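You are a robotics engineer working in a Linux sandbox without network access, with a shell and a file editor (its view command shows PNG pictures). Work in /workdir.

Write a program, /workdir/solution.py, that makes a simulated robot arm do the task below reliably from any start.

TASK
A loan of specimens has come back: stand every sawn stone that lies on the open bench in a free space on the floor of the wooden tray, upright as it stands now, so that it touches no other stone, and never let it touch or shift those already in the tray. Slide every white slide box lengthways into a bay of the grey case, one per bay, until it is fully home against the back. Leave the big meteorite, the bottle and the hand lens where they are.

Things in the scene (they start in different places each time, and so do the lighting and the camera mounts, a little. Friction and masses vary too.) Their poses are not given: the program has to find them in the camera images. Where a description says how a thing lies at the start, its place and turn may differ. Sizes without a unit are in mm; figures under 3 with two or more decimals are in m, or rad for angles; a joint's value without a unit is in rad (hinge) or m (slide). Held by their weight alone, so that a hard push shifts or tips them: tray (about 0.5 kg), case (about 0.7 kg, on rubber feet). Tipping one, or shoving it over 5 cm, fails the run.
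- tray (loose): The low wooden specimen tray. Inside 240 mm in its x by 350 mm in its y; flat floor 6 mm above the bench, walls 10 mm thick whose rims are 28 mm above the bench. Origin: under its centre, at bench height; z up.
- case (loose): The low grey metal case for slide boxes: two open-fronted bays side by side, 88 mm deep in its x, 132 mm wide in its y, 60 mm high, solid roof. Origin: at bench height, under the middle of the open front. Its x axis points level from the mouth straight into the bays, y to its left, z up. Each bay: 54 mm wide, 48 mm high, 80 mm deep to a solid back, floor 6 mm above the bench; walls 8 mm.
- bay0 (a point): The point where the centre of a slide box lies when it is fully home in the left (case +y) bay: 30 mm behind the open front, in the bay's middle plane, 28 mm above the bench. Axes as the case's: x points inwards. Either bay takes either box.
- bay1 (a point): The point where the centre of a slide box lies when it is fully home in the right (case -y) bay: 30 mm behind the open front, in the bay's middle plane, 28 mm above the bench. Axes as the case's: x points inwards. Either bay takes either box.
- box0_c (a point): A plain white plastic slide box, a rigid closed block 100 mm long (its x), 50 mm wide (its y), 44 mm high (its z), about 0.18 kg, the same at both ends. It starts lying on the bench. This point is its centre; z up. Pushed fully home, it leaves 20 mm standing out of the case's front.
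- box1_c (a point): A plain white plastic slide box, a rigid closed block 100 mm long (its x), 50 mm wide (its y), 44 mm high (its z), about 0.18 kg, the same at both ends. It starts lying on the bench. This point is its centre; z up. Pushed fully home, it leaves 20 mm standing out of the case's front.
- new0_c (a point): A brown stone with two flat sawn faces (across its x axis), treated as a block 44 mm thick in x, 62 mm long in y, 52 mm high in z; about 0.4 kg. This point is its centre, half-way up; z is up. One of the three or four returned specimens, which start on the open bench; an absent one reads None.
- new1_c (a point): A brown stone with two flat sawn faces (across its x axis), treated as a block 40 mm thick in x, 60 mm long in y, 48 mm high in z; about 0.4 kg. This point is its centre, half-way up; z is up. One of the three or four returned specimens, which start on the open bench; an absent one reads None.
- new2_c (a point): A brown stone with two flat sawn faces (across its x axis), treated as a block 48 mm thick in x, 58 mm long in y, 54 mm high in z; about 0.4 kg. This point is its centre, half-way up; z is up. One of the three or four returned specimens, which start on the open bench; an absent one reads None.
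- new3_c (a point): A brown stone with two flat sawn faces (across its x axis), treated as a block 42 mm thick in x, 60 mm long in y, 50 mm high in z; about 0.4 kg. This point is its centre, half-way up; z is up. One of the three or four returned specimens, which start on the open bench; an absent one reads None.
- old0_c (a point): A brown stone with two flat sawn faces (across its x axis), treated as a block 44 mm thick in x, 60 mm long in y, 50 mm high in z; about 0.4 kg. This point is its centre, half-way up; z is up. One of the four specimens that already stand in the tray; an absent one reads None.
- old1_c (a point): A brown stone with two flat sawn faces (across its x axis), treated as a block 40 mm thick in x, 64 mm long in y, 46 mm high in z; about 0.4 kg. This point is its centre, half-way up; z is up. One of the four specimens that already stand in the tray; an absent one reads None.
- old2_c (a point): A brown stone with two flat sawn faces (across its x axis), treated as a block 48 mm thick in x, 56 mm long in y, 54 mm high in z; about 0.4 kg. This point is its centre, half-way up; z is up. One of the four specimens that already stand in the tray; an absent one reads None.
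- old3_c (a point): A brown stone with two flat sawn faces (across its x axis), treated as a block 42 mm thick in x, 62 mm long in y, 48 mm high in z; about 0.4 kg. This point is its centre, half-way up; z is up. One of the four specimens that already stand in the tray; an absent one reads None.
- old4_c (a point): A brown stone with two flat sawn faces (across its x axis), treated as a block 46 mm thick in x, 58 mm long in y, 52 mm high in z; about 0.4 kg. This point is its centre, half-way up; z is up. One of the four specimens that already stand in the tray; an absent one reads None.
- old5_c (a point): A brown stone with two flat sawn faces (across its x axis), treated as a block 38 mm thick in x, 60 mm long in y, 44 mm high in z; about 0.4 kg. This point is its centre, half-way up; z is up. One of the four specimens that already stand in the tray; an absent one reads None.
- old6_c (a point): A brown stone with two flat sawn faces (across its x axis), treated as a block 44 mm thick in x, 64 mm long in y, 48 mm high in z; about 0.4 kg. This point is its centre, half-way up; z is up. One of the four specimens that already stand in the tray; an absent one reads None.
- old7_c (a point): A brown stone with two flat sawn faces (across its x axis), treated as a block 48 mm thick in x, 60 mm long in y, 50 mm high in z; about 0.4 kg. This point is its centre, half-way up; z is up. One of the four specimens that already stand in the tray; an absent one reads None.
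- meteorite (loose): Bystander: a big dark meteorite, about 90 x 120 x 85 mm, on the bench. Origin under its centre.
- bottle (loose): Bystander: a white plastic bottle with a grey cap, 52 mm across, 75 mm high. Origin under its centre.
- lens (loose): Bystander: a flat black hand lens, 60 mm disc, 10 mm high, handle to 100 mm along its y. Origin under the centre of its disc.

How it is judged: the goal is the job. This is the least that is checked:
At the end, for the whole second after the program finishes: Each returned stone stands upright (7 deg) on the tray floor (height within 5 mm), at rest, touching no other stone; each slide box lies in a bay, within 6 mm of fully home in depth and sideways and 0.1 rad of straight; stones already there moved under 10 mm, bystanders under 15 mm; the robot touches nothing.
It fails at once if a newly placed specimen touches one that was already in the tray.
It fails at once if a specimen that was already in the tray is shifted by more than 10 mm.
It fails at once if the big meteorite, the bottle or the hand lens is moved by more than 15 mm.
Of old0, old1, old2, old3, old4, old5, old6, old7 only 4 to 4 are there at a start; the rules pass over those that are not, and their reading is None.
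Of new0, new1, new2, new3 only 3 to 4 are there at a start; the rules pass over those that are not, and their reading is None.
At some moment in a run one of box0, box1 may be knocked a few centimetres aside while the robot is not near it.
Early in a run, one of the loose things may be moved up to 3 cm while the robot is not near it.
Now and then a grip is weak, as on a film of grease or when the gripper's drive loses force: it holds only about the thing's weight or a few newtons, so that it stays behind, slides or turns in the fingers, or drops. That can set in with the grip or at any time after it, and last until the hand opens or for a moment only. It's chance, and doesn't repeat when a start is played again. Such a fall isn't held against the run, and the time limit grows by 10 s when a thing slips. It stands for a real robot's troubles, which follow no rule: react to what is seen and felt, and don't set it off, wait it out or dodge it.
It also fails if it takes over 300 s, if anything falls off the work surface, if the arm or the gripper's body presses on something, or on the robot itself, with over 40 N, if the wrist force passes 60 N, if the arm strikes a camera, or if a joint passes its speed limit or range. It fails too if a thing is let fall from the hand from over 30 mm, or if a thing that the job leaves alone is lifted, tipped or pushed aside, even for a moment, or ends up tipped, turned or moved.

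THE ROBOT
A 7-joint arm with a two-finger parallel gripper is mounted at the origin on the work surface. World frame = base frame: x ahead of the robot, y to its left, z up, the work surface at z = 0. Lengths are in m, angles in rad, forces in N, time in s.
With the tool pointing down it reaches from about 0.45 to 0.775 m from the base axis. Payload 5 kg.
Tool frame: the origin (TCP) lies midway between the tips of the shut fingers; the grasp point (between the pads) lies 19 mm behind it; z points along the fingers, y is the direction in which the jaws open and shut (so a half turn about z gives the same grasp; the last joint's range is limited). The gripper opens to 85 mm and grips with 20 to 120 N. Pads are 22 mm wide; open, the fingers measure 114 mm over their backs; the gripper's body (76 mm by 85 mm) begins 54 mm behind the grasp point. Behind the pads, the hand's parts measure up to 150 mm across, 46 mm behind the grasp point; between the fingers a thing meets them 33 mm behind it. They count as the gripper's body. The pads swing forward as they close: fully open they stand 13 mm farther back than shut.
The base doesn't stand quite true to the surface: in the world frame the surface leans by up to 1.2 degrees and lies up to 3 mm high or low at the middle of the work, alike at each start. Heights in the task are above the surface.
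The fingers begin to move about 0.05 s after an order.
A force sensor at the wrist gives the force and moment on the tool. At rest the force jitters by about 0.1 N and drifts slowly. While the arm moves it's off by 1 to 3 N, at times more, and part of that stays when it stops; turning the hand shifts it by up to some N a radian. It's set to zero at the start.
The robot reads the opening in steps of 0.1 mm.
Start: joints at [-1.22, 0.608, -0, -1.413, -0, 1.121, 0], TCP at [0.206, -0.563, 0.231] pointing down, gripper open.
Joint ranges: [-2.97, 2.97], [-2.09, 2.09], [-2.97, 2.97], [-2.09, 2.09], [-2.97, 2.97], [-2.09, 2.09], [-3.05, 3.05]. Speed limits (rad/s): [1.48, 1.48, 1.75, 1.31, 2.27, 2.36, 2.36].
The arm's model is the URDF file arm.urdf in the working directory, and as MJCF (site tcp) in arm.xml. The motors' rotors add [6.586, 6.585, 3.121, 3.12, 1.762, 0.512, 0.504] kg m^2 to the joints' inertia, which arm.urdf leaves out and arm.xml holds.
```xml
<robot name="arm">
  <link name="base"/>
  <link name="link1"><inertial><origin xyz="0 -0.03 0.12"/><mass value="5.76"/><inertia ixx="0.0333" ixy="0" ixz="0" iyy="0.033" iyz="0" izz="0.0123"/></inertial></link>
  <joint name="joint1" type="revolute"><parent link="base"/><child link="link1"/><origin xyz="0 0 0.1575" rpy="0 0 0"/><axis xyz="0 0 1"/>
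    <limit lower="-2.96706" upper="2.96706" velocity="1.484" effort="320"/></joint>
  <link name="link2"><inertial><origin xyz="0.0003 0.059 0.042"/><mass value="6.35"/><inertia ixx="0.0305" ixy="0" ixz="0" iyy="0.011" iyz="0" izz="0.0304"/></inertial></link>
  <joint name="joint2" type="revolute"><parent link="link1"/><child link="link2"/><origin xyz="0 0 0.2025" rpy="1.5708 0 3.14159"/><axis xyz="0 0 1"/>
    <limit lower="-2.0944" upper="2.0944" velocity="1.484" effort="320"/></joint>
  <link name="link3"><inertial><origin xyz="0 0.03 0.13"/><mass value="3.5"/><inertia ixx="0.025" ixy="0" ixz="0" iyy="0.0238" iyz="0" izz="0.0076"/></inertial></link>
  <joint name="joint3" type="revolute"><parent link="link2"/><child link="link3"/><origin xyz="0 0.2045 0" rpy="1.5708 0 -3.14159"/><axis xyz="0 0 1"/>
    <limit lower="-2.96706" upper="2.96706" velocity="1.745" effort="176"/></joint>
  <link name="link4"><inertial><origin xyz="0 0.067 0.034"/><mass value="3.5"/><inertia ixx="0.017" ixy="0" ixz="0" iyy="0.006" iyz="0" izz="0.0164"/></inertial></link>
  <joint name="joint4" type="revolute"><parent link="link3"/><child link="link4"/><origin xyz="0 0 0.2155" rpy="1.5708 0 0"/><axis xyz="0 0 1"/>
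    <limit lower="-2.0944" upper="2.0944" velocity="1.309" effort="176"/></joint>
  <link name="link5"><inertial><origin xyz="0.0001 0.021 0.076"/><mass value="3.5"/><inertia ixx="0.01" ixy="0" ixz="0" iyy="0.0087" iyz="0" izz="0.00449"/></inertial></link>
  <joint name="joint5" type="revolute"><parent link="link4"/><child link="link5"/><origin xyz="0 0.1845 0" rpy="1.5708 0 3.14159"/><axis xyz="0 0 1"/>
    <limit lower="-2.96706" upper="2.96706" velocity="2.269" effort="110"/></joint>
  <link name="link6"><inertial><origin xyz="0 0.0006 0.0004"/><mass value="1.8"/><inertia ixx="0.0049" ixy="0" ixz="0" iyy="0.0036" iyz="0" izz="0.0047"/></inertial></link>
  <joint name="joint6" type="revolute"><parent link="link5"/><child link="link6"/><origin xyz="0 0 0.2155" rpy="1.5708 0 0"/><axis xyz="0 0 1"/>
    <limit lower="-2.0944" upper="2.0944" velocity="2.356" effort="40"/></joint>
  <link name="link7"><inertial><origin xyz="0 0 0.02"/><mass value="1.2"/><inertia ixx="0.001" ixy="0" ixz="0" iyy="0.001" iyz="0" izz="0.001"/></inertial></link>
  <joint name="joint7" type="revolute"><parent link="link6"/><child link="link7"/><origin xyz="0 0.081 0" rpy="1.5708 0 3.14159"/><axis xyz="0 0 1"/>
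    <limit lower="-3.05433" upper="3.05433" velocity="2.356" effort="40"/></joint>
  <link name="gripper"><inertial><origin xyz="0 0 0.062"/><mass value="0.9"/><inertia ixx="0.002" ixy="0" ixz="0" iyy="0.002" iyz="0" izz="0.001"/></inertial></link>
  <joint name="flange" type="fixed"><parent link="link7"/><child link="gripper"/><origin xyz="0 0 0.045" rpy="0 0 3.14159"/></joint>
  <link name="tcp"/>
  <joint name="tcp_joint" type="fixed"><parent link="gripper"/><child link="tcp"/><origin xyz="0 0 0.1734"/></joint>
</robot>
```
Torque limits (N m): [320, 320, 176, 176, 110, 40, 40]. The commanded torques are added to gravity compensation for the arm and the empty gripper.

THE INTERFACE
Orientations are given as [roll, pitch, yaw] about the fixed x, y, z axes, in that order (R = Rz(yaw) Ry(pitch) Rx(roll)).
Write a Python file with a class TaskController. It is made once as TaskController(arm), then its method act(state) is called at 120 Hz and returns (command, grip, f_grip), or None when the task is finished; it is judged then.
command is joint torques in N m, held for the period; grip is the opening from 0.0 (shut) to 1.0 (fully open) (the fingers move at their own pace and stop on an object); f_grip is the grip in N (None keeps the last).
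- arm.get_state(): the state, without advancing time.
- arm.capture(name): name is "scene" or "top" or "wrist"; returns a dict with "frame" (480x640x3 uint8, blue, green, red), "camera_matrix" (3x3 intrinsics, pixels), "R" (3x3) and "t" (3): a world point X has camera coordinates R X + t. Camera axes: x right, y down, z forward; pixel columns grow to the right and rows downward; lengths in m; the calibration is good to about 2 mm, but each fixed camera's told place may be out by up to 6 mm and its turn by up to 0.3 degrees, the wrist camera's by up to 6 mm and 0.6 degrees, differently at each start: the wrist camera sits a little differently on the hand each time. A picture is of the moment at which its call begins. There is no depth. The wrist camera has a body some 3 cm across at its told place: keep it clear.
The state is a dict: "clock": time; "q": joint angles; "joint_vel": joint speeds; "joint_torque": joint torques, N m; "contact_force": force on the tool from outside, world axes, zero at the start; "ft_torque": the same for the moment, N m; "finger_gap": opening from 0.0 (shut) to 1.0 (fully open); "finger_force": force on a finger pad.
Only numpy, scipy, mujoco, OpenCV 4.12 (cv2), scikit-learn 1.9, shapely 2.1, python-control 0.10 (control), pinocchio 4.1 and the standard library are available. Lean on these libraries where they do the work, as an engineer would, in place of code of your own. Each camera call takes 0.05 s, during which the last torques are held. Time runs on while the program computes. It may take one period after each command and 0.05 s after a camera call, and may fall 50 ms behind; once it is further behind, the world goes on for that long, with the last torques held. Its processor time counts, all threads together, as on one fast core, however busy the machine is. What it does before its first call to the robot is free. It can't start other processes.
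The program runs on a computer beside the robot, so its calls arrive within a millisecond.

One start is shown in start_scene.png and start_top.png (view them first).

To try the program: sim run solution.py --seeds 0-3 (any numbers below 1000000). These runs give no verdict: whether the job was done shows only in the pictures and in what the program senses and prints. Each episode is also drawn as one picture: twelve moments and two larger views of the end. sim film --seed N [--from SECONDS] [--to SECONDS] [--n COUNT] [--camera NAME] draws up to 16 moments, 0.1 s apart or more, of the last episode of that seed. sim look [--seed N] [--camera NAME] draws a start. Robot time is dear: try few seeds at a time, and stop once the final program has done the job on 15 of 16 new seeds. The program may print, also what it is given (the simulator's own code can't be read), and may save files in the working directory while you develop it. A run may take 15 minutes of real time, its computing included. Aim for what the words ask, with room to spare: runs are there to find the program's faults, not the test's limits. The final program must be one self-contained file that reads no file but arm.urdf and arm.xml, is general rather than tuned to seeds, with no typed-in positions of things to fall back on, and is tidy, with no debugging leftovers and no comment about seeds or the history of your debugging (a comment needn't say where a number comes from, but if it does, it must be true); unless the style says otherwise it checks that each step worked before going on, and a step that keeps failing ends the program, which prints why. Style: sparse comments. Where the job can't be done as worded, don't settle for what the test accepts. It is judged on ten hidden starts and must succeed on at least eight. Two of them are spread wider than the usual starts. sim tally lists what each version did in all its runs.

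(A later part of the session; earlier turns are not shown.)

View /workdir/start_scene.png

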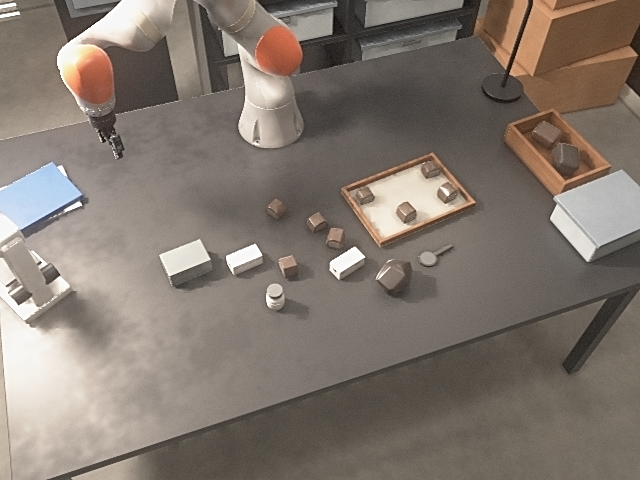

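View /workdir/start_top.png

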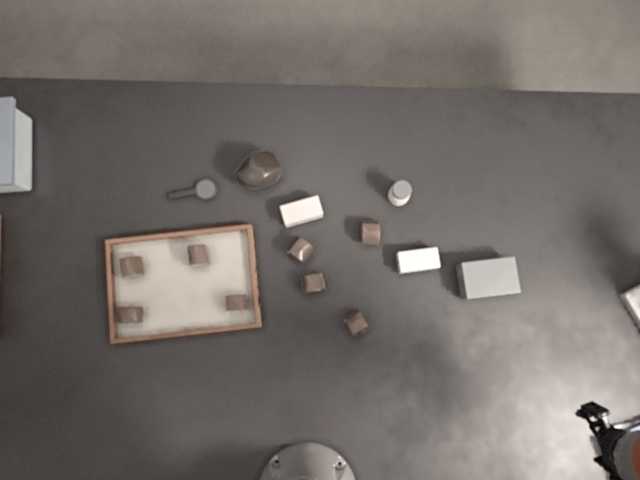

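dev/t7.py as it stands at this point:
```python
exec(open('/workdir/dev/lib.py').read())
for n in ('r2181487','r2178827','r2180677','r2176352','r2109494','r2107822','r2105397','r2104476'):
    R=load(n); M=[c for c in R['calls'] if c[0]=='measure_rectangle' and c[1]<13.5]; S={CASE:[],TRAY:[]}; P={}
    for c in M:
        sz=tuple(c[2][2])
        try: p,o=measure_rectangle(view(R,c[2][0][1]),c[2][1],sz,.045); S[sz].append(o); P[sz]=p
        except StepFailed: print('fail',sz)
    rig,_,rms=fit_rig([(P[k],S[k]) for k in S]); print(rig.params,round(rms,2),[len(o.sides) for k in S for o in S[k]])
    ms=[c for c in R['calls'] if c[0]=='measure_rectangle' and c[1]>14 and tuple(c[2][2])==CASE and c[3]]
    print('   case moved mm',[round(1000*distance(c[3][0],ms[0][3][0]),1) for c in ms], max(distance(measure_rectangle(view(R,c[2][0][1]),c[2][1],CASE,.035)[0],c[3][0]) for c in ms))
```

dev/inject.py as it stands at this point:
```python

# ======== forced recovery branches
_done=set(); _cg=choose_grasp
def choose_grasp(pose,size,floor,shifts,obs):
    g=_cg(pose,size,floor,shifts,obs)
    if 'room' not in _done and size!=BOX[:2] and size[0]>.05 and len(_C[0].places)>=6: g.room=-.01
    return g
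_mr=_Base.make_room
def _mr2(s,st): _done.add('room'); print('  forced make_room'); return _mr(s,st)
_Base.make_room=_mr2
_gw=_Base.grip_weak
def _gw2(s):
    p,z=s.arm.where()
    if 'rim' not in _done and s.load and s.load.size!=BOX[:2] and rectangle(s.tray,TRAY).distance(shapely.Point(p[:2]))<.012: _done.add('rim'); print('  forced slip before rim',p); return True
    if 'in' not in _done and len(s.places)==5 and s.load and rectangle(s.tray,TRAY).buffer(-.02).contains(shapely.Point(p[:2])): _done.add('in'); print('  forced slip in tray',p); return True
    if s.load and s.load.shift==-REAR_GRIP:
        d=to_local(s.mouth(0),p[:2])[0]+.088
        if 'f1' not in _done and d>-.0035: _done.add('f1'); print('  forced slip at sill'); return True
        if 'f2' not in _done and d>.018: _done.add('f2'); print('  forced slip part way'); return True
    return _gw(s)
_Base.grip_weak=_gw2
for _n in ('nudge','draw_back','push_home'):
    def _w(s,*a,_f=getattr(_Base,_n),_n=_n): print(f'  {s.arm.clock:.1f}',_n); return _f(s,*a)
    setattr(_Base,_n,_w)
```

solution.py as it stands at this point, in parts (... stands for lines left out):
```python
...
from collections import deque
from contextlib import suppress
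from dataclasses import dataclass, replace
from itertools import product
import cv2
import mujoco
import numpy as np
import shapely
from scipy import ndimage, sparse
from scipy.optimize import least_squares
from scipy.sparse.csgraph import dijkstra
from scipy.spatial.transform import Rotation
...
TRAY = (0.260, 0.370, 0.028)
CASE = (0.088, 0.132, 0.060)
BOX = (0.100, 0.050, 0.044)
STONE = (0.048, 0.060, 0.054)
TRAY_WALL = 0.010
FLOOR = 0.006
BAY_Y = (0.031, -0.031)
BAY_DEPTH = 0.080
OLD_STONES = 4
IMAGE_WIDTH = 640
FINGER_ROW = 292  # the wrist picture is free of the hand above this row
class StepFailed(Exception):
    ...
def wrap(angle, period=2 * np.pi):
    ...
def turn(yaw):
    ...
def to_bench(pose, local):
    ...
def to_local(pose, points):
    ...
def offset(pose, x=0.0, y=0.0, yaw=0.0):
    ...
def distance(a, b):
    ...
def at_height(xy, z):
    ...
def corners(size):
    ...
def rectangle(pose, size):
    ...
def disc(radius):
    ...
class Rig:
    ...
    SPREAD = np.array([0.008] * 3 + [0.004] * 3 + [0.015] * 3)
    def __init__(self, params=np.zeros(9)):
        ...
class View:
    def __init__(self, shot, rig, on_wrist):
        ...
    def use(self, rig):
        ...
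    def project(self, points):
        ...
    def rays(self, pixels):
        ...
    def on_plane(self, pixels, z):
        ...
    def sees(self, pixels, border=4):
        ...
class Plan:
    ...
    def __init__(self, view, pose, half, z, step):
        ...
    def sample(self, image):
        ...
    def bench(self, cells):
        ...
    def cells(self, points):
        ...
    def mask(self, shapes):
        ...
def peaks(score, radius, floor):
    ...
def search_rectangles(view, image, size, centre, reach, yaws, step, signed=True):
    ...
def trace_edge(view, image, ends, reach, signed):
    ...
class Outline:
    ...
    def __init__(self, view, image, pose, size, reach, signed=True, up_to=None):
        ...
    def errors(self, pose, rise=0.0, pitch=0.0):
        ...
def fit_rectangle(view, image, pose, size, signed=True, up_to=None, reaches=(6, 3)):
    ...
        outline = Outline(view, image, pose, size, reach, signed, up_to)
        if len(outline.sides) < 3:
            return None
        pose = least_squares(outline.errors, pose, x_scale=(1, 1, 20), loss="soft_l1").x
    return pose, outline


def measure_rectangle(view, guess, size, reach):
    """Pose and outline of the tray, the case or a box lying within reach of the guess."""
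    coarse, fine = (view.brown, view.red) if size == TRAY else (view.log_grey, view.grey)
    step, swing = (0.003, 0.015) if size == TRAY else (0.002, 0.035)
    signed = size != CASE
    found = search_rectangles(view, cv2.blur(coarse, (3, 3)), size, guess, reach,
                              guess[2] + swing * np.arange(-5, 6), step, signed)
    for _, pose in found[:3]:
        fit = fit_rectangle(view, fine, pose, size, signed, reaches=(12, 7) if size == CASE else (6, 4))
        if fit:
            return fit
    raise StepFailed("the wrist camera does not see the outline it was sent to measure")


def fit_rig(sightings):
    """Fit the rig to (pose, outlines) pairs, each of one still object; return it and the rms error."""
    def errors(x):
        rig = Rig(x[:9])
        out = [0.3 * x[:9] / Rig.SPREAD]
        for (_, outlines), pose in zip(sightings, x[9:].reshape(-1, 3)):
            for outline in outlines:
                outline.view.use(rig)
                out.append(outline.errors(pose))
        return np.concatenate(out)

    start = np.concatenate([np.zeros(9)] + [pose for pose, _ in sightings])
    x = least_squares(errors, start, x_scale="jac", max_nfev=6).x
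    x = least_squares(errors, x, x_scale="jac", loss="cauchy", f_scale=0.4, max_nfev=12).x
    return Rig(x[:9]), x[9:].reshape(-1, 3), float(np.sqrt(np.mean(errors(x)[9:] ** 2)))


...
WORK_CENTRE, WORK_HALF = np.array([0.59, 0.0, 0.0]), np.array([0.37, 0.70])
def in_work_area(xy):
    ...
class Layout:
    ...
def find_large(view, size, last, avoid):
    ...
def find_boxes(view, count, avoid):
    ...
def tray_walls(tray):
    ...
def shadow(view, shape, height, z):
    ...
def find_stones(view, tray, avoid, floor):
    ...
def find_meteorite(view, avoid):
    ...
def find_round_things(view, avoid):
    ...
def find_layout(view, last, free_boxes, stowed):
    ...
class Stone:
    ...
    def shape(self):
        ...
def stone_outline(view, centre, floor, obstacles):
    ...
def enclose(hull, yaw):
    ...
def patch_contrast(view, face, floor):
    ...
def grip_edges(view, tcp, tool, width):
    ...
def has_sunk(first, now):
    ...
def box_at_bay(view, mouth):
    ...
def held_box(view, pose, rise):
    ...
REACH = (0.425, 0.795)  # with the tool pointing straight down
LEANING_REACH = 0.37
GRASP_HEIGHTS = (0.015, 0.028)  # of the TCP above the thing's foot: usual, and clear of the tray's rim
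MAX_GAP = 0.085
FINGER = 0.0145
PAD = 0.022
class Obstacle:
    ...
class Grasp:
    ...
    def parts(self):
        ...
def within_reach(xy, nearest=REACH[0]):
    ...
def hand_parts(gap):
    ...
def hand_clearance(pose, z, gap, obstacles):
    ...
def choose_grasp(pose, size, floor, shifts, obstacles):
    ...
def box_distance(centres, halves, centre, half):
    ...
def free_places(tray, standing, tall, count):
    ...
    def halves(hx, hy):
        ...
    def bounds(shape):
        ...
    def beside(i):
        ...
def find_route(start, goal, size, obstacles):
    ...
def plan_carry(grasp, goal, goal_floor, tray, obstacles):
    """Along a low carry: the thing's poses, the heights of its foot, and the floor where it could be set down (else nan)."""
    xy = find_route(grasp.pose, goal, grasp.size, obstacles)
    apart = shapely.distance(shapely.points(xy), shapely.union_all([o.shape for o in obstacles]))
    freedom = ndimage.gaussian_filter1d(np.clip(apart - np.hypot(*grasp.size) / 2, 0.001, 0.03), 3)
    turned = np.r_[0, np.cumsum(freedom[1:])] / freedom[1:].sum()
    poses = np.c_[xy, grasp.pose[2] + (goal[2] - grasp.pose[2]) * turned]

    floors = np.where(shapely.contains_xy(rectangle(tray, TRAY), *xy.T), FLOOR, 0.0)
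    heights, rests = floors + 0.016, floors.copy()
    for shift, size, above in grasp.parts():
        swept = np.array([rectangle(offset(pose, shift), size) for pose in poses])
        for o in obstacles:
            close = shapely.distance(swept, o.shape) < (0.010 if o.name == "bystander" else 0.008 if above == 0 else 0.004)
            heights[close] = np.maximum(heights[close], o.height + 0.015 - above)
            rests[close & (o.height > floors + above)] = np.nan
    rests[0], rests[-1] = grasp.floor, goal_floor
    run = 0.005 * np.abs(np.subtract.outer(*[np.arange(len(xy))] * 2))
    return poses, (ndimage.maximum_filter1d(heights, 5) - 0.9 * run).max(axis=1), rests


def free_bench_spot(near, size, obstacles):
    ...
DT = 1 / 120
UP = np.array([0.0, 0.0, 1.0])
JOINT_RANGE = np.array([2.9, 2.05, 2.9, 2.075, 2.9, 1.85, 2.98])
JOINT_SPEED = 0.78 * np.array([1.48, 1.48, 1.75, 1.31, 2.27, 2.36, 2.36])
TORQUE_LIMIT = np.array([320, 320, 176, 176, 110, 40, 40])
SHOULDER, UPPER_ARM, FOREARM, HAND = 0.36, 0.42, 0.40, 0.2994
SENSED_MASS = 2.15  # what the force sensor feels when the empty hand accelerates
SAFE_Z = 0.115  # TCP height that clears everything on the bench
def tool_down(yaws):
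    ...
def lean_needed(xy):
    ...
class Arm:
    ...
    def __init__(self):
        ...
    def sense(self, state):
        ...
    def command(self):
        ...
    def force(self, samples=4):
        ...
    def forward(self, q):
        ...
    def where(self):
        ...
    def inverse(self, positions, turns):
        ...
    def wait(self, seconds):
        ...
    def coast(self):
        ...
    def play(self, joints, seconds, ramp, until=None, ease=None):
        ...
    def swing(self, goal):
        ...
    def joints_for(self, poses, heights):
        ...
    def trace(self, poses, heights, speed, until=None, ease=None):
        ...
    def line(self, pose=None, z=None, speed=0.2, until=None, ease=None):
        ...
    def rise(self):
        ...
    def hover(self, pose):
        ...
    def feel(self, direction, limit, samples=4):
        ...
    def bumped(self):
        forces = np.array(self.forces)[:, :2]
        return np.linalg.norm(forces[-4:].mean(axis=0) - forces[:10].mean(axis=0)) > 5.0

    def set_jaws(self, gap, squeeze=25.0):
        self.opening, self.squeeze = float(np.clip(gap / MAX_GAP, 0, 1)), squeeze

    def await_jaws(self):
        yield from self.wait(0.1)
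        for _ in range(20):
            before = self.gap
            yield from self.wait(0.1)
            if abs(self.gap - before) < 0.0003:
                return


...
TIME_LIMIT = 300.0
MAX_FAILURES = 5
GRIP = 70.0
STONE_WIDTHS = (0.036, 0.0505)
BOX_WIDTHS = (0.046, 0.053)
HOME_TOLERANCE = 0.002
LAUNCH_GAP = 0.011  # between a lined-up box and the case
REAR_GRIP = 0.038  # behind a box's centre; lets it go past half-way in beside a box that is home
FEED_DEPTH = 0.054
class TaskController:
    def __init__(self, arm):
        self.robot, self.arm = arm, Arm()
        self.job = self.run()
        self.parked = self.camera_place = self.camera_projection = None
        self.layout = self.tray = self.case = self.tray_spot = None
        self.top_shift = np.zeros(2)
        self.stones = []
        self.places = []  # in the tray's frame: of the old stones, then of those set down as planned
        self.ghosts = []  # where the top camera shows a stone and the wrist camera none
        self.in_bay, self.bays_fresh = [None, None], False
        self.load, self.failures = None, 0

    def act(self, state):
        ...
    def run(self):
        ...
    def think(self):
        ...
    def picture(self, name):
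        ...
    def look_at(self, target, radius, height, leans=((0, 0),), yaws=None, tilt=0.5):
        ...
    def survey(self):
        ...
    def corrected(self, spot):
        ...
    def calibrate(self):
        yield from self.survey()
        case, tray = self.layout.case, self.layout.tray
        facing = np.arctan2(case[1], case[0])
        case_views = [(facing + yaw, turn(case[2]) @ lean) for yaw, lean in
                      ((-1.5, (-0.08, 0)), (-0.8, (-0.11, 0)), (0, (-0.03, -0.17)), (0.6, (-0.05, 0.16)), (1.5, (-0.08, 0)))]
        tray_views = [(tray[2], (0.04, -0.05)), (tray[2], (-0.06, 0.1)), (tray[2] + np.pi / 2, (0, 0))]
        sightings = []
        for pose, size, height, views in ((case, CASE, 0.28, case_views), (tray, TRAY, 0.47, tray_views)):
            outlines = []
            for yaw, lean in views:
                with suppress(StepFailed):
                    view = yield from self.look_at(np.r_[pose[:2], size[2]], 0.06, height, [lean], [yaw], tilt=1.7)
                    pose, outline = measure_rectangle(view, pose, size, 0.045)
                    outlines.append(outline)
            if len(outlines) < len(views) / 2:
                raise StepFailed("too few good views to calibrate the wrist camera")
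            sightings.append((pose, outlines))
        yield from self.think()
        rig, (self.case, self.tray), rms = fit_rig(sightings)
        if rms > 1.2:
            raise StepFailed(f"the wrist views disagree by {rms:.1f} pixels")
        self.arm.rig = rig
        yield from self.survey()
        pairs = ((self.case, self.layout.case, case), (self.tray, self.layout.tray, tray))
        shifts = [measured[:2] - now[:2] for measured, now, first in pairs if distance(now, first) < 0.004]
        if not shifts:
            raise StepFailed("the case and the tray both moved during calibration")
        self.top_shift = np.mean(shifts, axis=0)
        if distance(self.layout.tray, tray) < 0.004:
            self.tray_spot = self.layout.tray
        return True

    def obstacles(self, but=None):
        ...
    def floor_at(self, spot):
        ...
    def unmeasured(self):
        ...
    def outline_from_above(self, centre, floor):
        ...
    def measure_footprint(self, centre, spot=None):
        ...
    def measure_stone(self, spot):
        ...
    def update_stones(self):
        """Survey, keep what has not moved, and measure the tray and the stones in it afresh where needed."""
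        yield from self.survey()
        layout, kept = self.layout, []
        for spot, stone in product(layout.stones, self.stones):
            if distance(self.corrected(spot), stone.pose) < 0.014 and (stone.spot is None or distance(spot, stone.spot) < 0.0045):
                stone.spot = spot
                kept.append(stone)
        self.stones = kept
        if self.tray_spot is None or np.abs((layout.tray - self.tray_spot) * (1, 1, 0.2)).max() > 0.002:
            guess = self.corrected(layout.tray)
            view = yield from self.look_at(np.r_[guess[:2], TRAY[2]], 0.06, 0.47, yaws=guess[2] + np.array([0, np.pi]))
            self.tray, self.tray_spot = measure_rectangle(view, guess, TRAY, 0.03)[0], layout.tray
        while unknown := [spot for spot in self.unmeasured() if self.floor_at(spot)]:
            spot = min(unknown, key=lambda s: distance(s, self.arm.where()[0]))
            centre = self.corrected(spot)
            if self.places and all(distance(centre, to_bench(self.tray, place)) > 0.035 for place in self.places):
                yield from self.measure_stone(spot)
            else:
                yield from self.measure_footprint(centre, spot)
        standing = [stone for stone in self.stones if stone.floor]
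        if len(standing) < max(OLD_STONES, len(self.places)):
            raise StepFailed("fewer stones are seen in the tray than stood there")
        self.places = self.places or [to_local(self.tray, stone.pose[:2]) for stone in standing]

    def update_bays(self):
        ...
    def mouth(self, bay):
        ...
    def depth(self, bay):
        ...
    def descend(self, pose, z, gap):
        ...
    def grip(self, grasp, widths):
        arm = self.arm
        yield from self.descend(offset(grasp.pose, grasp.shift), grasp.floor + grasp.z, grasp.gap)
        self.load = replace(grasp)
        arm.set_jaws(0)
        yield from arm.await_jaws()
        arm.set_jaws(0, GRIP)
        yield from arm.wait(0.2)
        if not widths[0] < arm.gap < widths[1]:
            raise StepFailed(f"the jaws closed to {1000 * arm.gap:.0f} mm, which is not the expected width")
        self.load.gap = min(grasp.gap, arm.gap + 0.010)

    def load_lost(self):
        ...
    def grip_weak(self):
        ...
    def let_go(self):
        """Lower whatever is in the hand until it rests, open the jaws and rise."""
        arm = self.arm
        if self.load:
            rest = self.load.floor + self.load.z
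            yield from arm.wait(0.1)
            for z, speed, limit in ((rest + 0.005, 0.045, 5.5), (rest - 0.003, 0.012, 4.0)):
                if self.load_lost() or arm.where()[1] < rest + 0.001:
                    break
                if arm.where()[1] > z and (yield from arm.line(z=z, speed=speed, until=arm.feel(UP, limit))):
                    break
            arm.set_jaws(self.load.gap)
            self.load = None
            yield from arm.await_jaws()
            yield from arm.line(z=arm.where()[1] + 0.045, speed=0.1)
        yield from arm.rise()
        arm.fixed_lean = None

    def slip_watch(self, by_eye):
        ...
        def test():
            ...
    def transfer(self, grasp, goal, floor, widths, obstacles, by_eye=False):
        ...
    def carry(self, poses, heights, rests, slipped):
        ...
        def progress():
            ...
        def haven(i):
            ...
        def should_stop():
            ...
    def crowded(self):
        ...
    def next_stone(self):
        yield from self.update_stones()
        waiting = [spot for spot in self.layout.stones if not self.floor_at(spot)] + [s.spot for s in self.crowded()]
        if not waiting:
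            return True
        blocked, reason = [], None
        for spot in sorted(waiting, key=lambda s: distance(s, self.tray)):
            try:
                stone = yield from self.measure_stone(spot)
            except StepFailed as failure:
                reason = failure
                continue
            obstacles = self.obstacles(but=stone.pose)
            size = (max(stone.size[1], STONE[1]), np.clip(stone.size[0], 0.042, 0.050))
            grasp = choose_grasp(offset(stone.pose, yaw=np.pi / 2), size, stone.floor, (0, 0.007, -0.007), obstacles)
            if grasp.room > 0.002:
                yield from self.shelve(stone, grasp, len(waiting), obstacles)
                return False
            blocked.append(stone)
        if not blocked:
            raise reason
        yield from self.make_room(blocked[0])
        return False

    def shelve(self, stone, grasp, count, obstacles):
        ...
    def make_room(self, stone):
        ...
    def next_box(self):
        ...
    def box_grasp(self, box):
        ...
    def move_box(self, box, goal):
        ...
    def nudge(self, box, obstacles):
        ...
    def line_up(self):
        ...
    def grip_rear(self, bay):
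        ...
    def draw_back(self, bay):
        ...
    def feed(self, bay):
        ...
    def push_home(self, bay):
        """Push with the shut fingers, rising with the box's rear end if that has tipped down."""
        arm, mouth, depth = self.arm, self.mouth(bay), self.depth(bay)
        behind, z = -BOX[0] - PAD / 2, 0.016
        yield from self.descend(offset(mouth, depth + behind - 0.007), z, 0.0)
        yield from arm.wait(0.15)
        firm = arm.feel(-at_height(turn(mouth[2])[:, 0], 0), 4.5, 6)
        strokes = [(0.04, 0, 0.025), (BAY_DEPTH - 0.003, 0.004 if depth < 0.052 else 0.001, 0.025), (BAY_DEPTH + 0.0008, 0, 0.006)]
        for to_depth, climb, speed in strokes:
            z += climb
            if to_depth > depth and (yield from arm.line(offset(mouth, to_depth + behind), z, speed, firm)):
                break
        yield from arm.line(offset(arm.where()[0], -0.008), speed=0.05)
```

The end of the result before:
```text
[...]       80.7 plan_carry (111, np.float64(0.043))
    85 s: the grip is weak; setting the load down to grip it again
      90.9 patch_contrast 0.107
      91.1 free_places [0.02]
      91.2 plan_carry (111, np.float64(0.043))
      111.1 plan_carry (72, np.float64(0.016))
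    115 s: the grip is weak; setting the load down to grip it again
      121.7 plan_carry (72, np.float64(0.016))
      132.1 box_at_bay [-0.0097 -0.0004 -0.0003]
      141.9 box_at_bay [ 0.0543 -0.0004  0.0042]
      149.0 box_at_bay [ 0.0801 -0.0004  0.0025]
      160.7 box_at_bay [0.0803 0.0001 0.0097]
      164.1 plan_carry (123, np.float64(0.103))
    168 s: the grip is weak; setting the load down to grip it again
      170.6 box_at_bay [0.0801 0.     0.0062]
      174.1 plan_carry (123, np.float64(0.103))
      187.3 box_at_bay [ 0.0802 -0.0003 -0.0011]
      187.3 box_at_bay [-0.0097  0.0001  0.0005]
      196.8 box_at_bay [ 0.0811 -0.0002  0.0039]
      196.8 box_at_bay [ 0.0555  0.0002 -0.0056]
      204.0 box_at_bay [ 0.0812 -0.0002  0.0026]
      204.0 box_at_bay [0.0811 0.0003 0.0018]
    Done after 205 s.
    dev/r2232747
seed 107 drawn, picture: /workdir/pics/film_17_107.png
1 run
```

```bash
cd /workdir; python - <<'E'
exec(open('/workdir/dev/lib.py').read())
R=load('r2209261'); L=R['log']; F=np.linalg.norm(ndimage.uniform_filter1d(L[:,4:7],5,axis=0),axis=1); print([(round(t,1),round(f)) for t,f in zip(L[:,0],F) if f>20][::3])
R=load('r2232747')
for c in [c for c in R['calls'] if c[0]=='measure_rectangle' and c[1]>100 and tuple(c[2][2])==CASE]:
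    p,o=measure_rectangle(view(R,c[2][0][1]),c[2][1],CASE,.035); print(round(c[1]),p,list(o.sides),o.errors(p).round(1))
exec(open('/workdir/dev/ed.py').read())
rep("float(np.sqrt(np.mean(errors(x)[9:] ** 2)))","np.percentile(np.abs(errors(x)[9:]), 75)")
rep("return it and the rms error.","return it, their poses and the pixel error.")
rep("(self.case, self.tray), rms = fit_rig","(self.case, self.tray), error = fit_rig"); rep("if rms > 1.2:","if error > 0.8:"); rep("{rms:.1f}","{error:.1f}")
rep('''            close = shapely.distance(swept, o.shape) < (0.010 if o.name == "bystander" else 0.008 if above == 0 else 0.004)
''','''            gaps = shapely.distance(swept, o.shape)
            margins = np.full(len(xy), 0.010 if o.name == "bystander" else 0.008 if above == 0 else 0.004)
            for end, stretch in ((0, slice(0, 10)), (-1, slice(-10, None))):  # a neighbour at either end is no reason to climb
                margins[stretch] = np.minimum(margins[stretch], max(0.003, 0.7 * gaps[end]))
            close = gaps < margins
''')
between("            for z, speed, limit in ((rest","            arm.set_jaws(self.load.gap)",'''            landed = False
            if not self.load_lost() and arm.where()[1] > rest + 0.01:
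                landed = yield from arm.line(z=rest + 0.005, speed=0.04, until=arm.feel(UP, 5.5))
            if not self.load_lost() and arm.where()[1] > rest + 0.001 and not landed:
                yield from arm.line(z=rest - 0.003, speed=0.012, until=arm.feel(UP, 4.0))
''')
between("        strokes = [(0.04","        yield from arm.line(offset(arm.where()[0], -0.008), speed=0.05)",'''        tipped, at = depth < 0.052, depth
        strokes = [(0.032, 0, 0.025), (0.054, 0.33, 0.02)] if tipped else []
        strokes += [(BAY_DEPTH - 0.003, 0.12 if tipped else 0.04, 0.025), (BAY_DEPTH + 0.0008, 0.1, 0.006)]
        for to, slope, speed in strokes:
            if to > at:
                z += slope * (to - at + (0.007 if at == depth else 0))
                at = to
                if (yield from arm.line(offset(mouth, to + behind), z, speed, firm)):
                    break
''')
rep('''                yield from self.measure_stone(spot)
            else:''','''                yield from self.measure_stone(spot)
                self.places.append(to_local(self.tray, centre))
            else:''')
rep("of the old stones, then of those set down as planned","of the old stones, then of the returned ones")
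save()
E
```

```text
[(np.float64(103.8), 20), (np.float64(103.8), 22), (np.float64(103.8), 22), (np.float64(103.9), 23), (np.float64(103.9), 25), (np.float64(104.0), 24), (np.float64(112.4), 20), (np.float64(112.5), 21), (np.float64(112.5), 22), (np.float64(112.5), 23), (np.float64(112.6), 22), (np.float64(112.6), 21), (np.float64(112.6), 21), (np.float64(112.6), 21), (np.float64(112.6), 21), (np.float64(112.7), 20), (np.float64(112.7), 21), (np.float64(112.7), 21), (np.float64(112.8), 21), (np.float64(112.8), 22), (np.float64(112.8), 22), (np.float64(112.8), 23), (np.float64(112.8), 24), (np.float64(112.9), 24), (np.float64(112.9), 25), (np.float64(112.9), 25), (np.float64(113.0), 25), (np.float64(113.0), 26), (np.float64(113.0), 27), (np.float64(113.0), 28), (np.float64(113.0), 28), (np.float64(113.1), 29), (np.float64(113.1), 29), (np.float64(113.1), 30), (np.float64(113.2), 30), (np.float64(113.2), 31), (np.float64(113.2), 32), (np.float64(113.2), 20), (np.float64(119.2), 21), (np.float64(119.3), 22), (np.float64(119.3), 23), (np.float64(119.3), 24), (np.float64(119.3), 24), (np.float64(119.4), 28), (np.float64(119.4), 27), (np.float64(119.5), 20)]
107 [ 0.5554 -0.4072  0.1483] [0, 1, 2, 3] [ 0.2  0.3 -0.2 -0.   0.2  0.3 -0.1 -0.1]
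118 [ 0.5555 -0.4072  0.1466] [0, 1, 2, 3] [ 0.2  0.3 -0.1 -0.1  0.2  0.2 -0.1 -0.2]
132 [ 0.5555 -0.4072  0.146 ] [0, 1, 2, 3] [ 0.3  0.1 -0.1 -0.1  0.3  0.2 -0.  -0.2]
142 [ 0.5556 -0.4072  0.1456] [0, 1, 2, 3] [ 0.1  0.1 -0.1 -0.2 -0.   0.3 -0.  -0.2]
149 [ 0.5556 -0.4072  0.1454] [0, 1, 2, 3] [ 0.1  0.1 -0.1 -0.2 -0.   0.3  0.  -0.3]
161 [ 0.5555 -0.4072  0.1462] [0, 1, 2, 3] [ 0.   0.2 -0.1 -0.1  0.   0.2 -0.1 -0.1]
171 [ 0.5556 -0.4072  0.1461] [0, 1, 2, 3] [-0.   0.1 -0.1 -0.1 -0.1  0.3 -0.  -0.2]
187 [ 0.5555 -0.4072  0.1461] [0, 1, 2, 3] [ 0.1  0.2 -0.1 -0.1 -0.   0.3  0.  -0.3]
197 [ 0.5546 -0.4073  0.1467] [0, 1, 2, 3] [ 1.4  1.5 -0.1 -0.1  6.4  6.8 -0.1 -0.1]
204 [ 0.5547 -0.4074  0.1475] [0, 1, 2, 3] [ 1.5  1.4 -0.1 -0.1  6.3  6.8 -0.1 -0.1]
```

```bash
cd /workdir; python - <<'E'
exec(open('/workdir/dev/ed.py').read())
rep("def measure_rectangle(view, guess, size, reach):","def measure_rectangle(view, guess, size, reach, pixel_reaches=(6, 3)):")
rep("reaches=(12, 7) if size == CASE else (6, 4))","reaches=pixel_reaches)")
rep("measure_rectangle(view, pose, size, 0.045)","measure_rectangle(view, pose, size, 0.045, (12, 7) if size == CASE else (6, 4))")
rep('''        arm.set_jaws(0)
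        yield from arm.await_jaws()
        arm.set_jaws(0, GRIP)
        yield from arm.wait(0.2)
''','''        yield from arm.close_jaws(GRIP)
        self.load.z = arm.where()[1] - grasp.floor
''')
rep('''    def await_jaws(self):''','''    def close_jaws(self, squeeze):
        """Close gently, then firmly. The pads swing down as they close, so the arm gives way afterwards."""
        yield from self.wait(0.05)
        bias = self.bias
        self.set_jaws(0)
        yield from self.await_jaws()
        self.set_jaws(0, squeeze)
        yield from self.wait(0.2)
        self.target, self.bias = self.q.copy(), bias

    def await_jaws(self):''')
save()
s=open('/workdir/dev/inject.py').read()
s=s.replace("len(_C[0].places)>=6","len(_C[0].layout.stones)-sum(x.floor>0 for x in _C[0].stones)==1").replace("len(s.places)==5 and","len(s.places)==99 and")
s=s.replace("<.012: _done.add('rim')","<.03: _done.add('rim')")
s+='''
_b=Arm.bumped
def _b2(a):
    s=_C[0]; p,z=a.where()
    if 'rim' in _done and 'bump' not in _done and len(s.places)==5 and rectangle(s.tray,TRAY).distance(shapely.Point(p[:2]))<.012: _done.add('bump'); print('  forced bump',p); return True
    return _b(a)
Arm.bumped=_b2
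'''
open('/workdir/dev/inject.py','w').write(s)
E
cat solution.py dev/wrap.py dev/inject.py > dev/inj.py; sim run dev/inj.py --seeds 11,13 | grep -v -E "box_at_bay None|patch_con"
```

```text
seed 11: ran (202.42 s, 2.37 s of it while the program computed)
  peaks (forces smoothed over 0.04 s; joint_speed as a share of its limit): {'wrist_N': 17.89, 'joint_speed': 0.79}
  printed:
      12.7 fit_rig (array([-0.0028,  0.0073,  0.0015,  0.0009,  0.0036,  0.0022, -0.0203,  0.0022,  0.001 ]), np.float64(0.1))
      22.9 free_places [0.0277 0.02   0.03  ]
      23.0 plan_carry (97, np.float64(0.075))
      forced slip before rim [0.6699 0.022  1.1806]
    29 s: the load slipped in the fingers
      37.7 free_places [0.0277 0.02   0.03  ]
      37.9 plan_carry (91, np.float64(0.075))
      55.3 free_places [0.03 0.02]
      55.5 plan_carry (69, np.float64(0.075))
      forced bump [ 0.541  -0.0147  1.0749]
    62 s: the load met something
      69.5 free_places [0.03 0.02]
      69.6 plan_carry (49, np.float64(0.075))
      forced make_room
      86.6 plan_carry (14, np.float64(0.016))
      100.1 free_places [0.02]
      100.3 plan_carry (48, np.float64(0.043))
      117.2 plan_carry (14, np.float64(0.016))
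      126.9 box_at_bay [-0.0104 -0.0006 -0.0003]
      130.6 held_box [ 0.4261 -0.2968 -0.108  -0.0021 -0.0048]
      131.2 held_box [ 0.4268 -0.297  -0.1091  0.0012  0.0602]
    131 s: the box sagged in the fingers
      134.4 box_at_bay [-0.0114 -0.0009  0.0012]
      138.1 held_box [ 0.4252 -0.297  -0.1054 -0.0021 -0.0027]
      138.7 held_box [ 0.4252 -0.297  -0.1049  0.0058 -0.0028]
      forced slip at sill
    140 s: the grip weakened while feeding the box in
      143.1 box_at_bay [-0.0012 -0.0014  0.0018]
      143.1 draw_back
      149.9 box_at_bay [-0.0119 -0.0013  0.0146]
      153.6 held_box [ 0.4245 -0.2972 -0.0892 -0.0021 -0.0038]
      154.2 held_box [ 0.4245 -0.2972 -0.0896  0.0058 -0.0005]
      forced slip part way
    156 s: the grip weakened while feeding the box in
      158.8 box_at_bay [ 0.017  -0.0002  0.0055]
      158.8 push_home
      168.4 box_at_bay [ 0.08   -0.0003  0.0005]
      171.6 plan_carry (53, np.float64(0.065))
      182.8 box_at_bay [ 0.08   -0.0007 -0.0071]
      182.8 box_at_bay [-0.0102  0.0001  0.0023]
      186.3 held_box [ 0.4193 -0.3581 -0.1087 -0.0023 -0.0037]
      186.9 held_box [ 0.4193 -0.3581 -0.1082  0.0055 -0.0029]
      192.5 box_at_bay [ 0.0798 -0.0006 -0.0042]
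      192.5 box_at_bay [0.0543 0.0005 0.0082]
      192.5 push_home
      199.6 box_at_bay [ 0.0798 -0.0006 -0.0027]
      199.6 box_at_bay [0.0799 0.0005 0.0088]
    Done after 201 s.
    dev/r2261066
seed 13: ran (254.44 s, 3.42 s of it while the program computed)
  peaks (forces smoothed over 0.04 s; joint_speed as a share of its limit): {'wrist_N': 19.29, 'joint_speed': 0.79}
  printed:
      12.9 fit_rig (array([ 0.0049,  0.0039,  0.0015,  0.0026,  0.0016, -0.004 , -0.021 , -0.0004, -0.0003]), np.float64(0.08))
      23.6 free_places [0.0267 0.026  0.026  0.026 ]
      23.9 plan_carry (95, np.float64(0.075))
      forced slip before rim [0.4358 0.1447 1.6169]
    30 s: the load slipped in the fingers
      39.3 free_places [0.0267 0.026  0.026  0.026 ]
      39.5 plan_carry (76, np.float64(0.075))
      57.6 free_places [0.0267 0.0247 0.026 ]
      57.8 plan_carry (162, np.float64(0.043))
      forced bump [ 0.5916  0.4795 -1.6392]
    68 s: the load met something
      78.5 free_places [0.0267 0.0247 0.026 ]
      78.7 plan_carry (66, np.float64(0.075))
      96.7 free_places [0.0267 0.0239]
      96.8 plan_carry (156, np.float64(0.059))
    104 s: the load slipped in the fingers
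      111.4 free_places [0.0267 0.0239]
      111.5 plan_carry (103, np.float64(0.043))
    115 s: the grip is weak; setting the load down to grip it again
      122.4 free_places [0.0267 0.0239]
      122.5 plan_carry (103, np.float64(0.043))
      forced make_room
      139.9 plan_carry (14, np.float64(0.016))
      151.8 free_places [0.0239]
      151.9 plan_carry (134, np.float64(0.075))
      173.6 plan_carry (46, np.float64(0.016))
      184.4 box_at_bay [-0.0102 -0.0004 -0.0033]
      188.1 held_box [ 0.4733 -0.276  -0.1493 -0.0033  0.0071]
      188.7 held_box [ 0.4733 -0.276  -0.1491  0.0045  0.0057]
      forced slip at sill
    190 s: the grip weakened while feeding the box in
      193.0 box_at_bay [-0.0013 -0.0004  0.0024]
      193.0 draw_back
      199.8 box_at_bay [-0.0121 -0.0007  0.0054]
      203.4 held_box [ 0.4715 -0.2761 -0.139  -0.0033  0.0063]
      204.0 held_box [ 0.4715 -0.2761 -0.1388  0.0045  0.0028]
      forced slip part way
    206 s: the grip weakened while feeding the box in
      208.6 box_at_bay [ 0.017  -0.0002  0.0062]
      208.6 push_home
      218.2 box_at_bay [ 0.0801 -0.0003  0.0037]
      221.8 plan_carry (99, np.float64(0.065))
      234.6 box_at_bay [ 0.0802 -0.0007 -0.0031]
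      234.6 box_at_bay [-0.0098  0.0001 -0.0046]
      238.2 held_box [ 0.4645 -0.3371 -0.1536 -0.0031  0.0073]
      238.8 held_box [ 0.4645 -0.337  -0.1537  0.0047  0.0078]
      244.4 box_at_bay [ 0.0801 -0.0007 -0.0038]
      244.4 box_at_bay [0.0542 0.     0.0012]
      244.4 push_home
      251.5 box_at_bay [ 0.0801 -0.0006 -0.0014]
      251.5 box_at_bay [ 0.0801 -0.      0.0008]
    Done after 253 s.
    dev/r2265606
seed 11 drawn, picture: /workdir/pics/film_19_11.png
seed 13 drawn, picture: /workdir/pics/film_19_13.png
2 run
```

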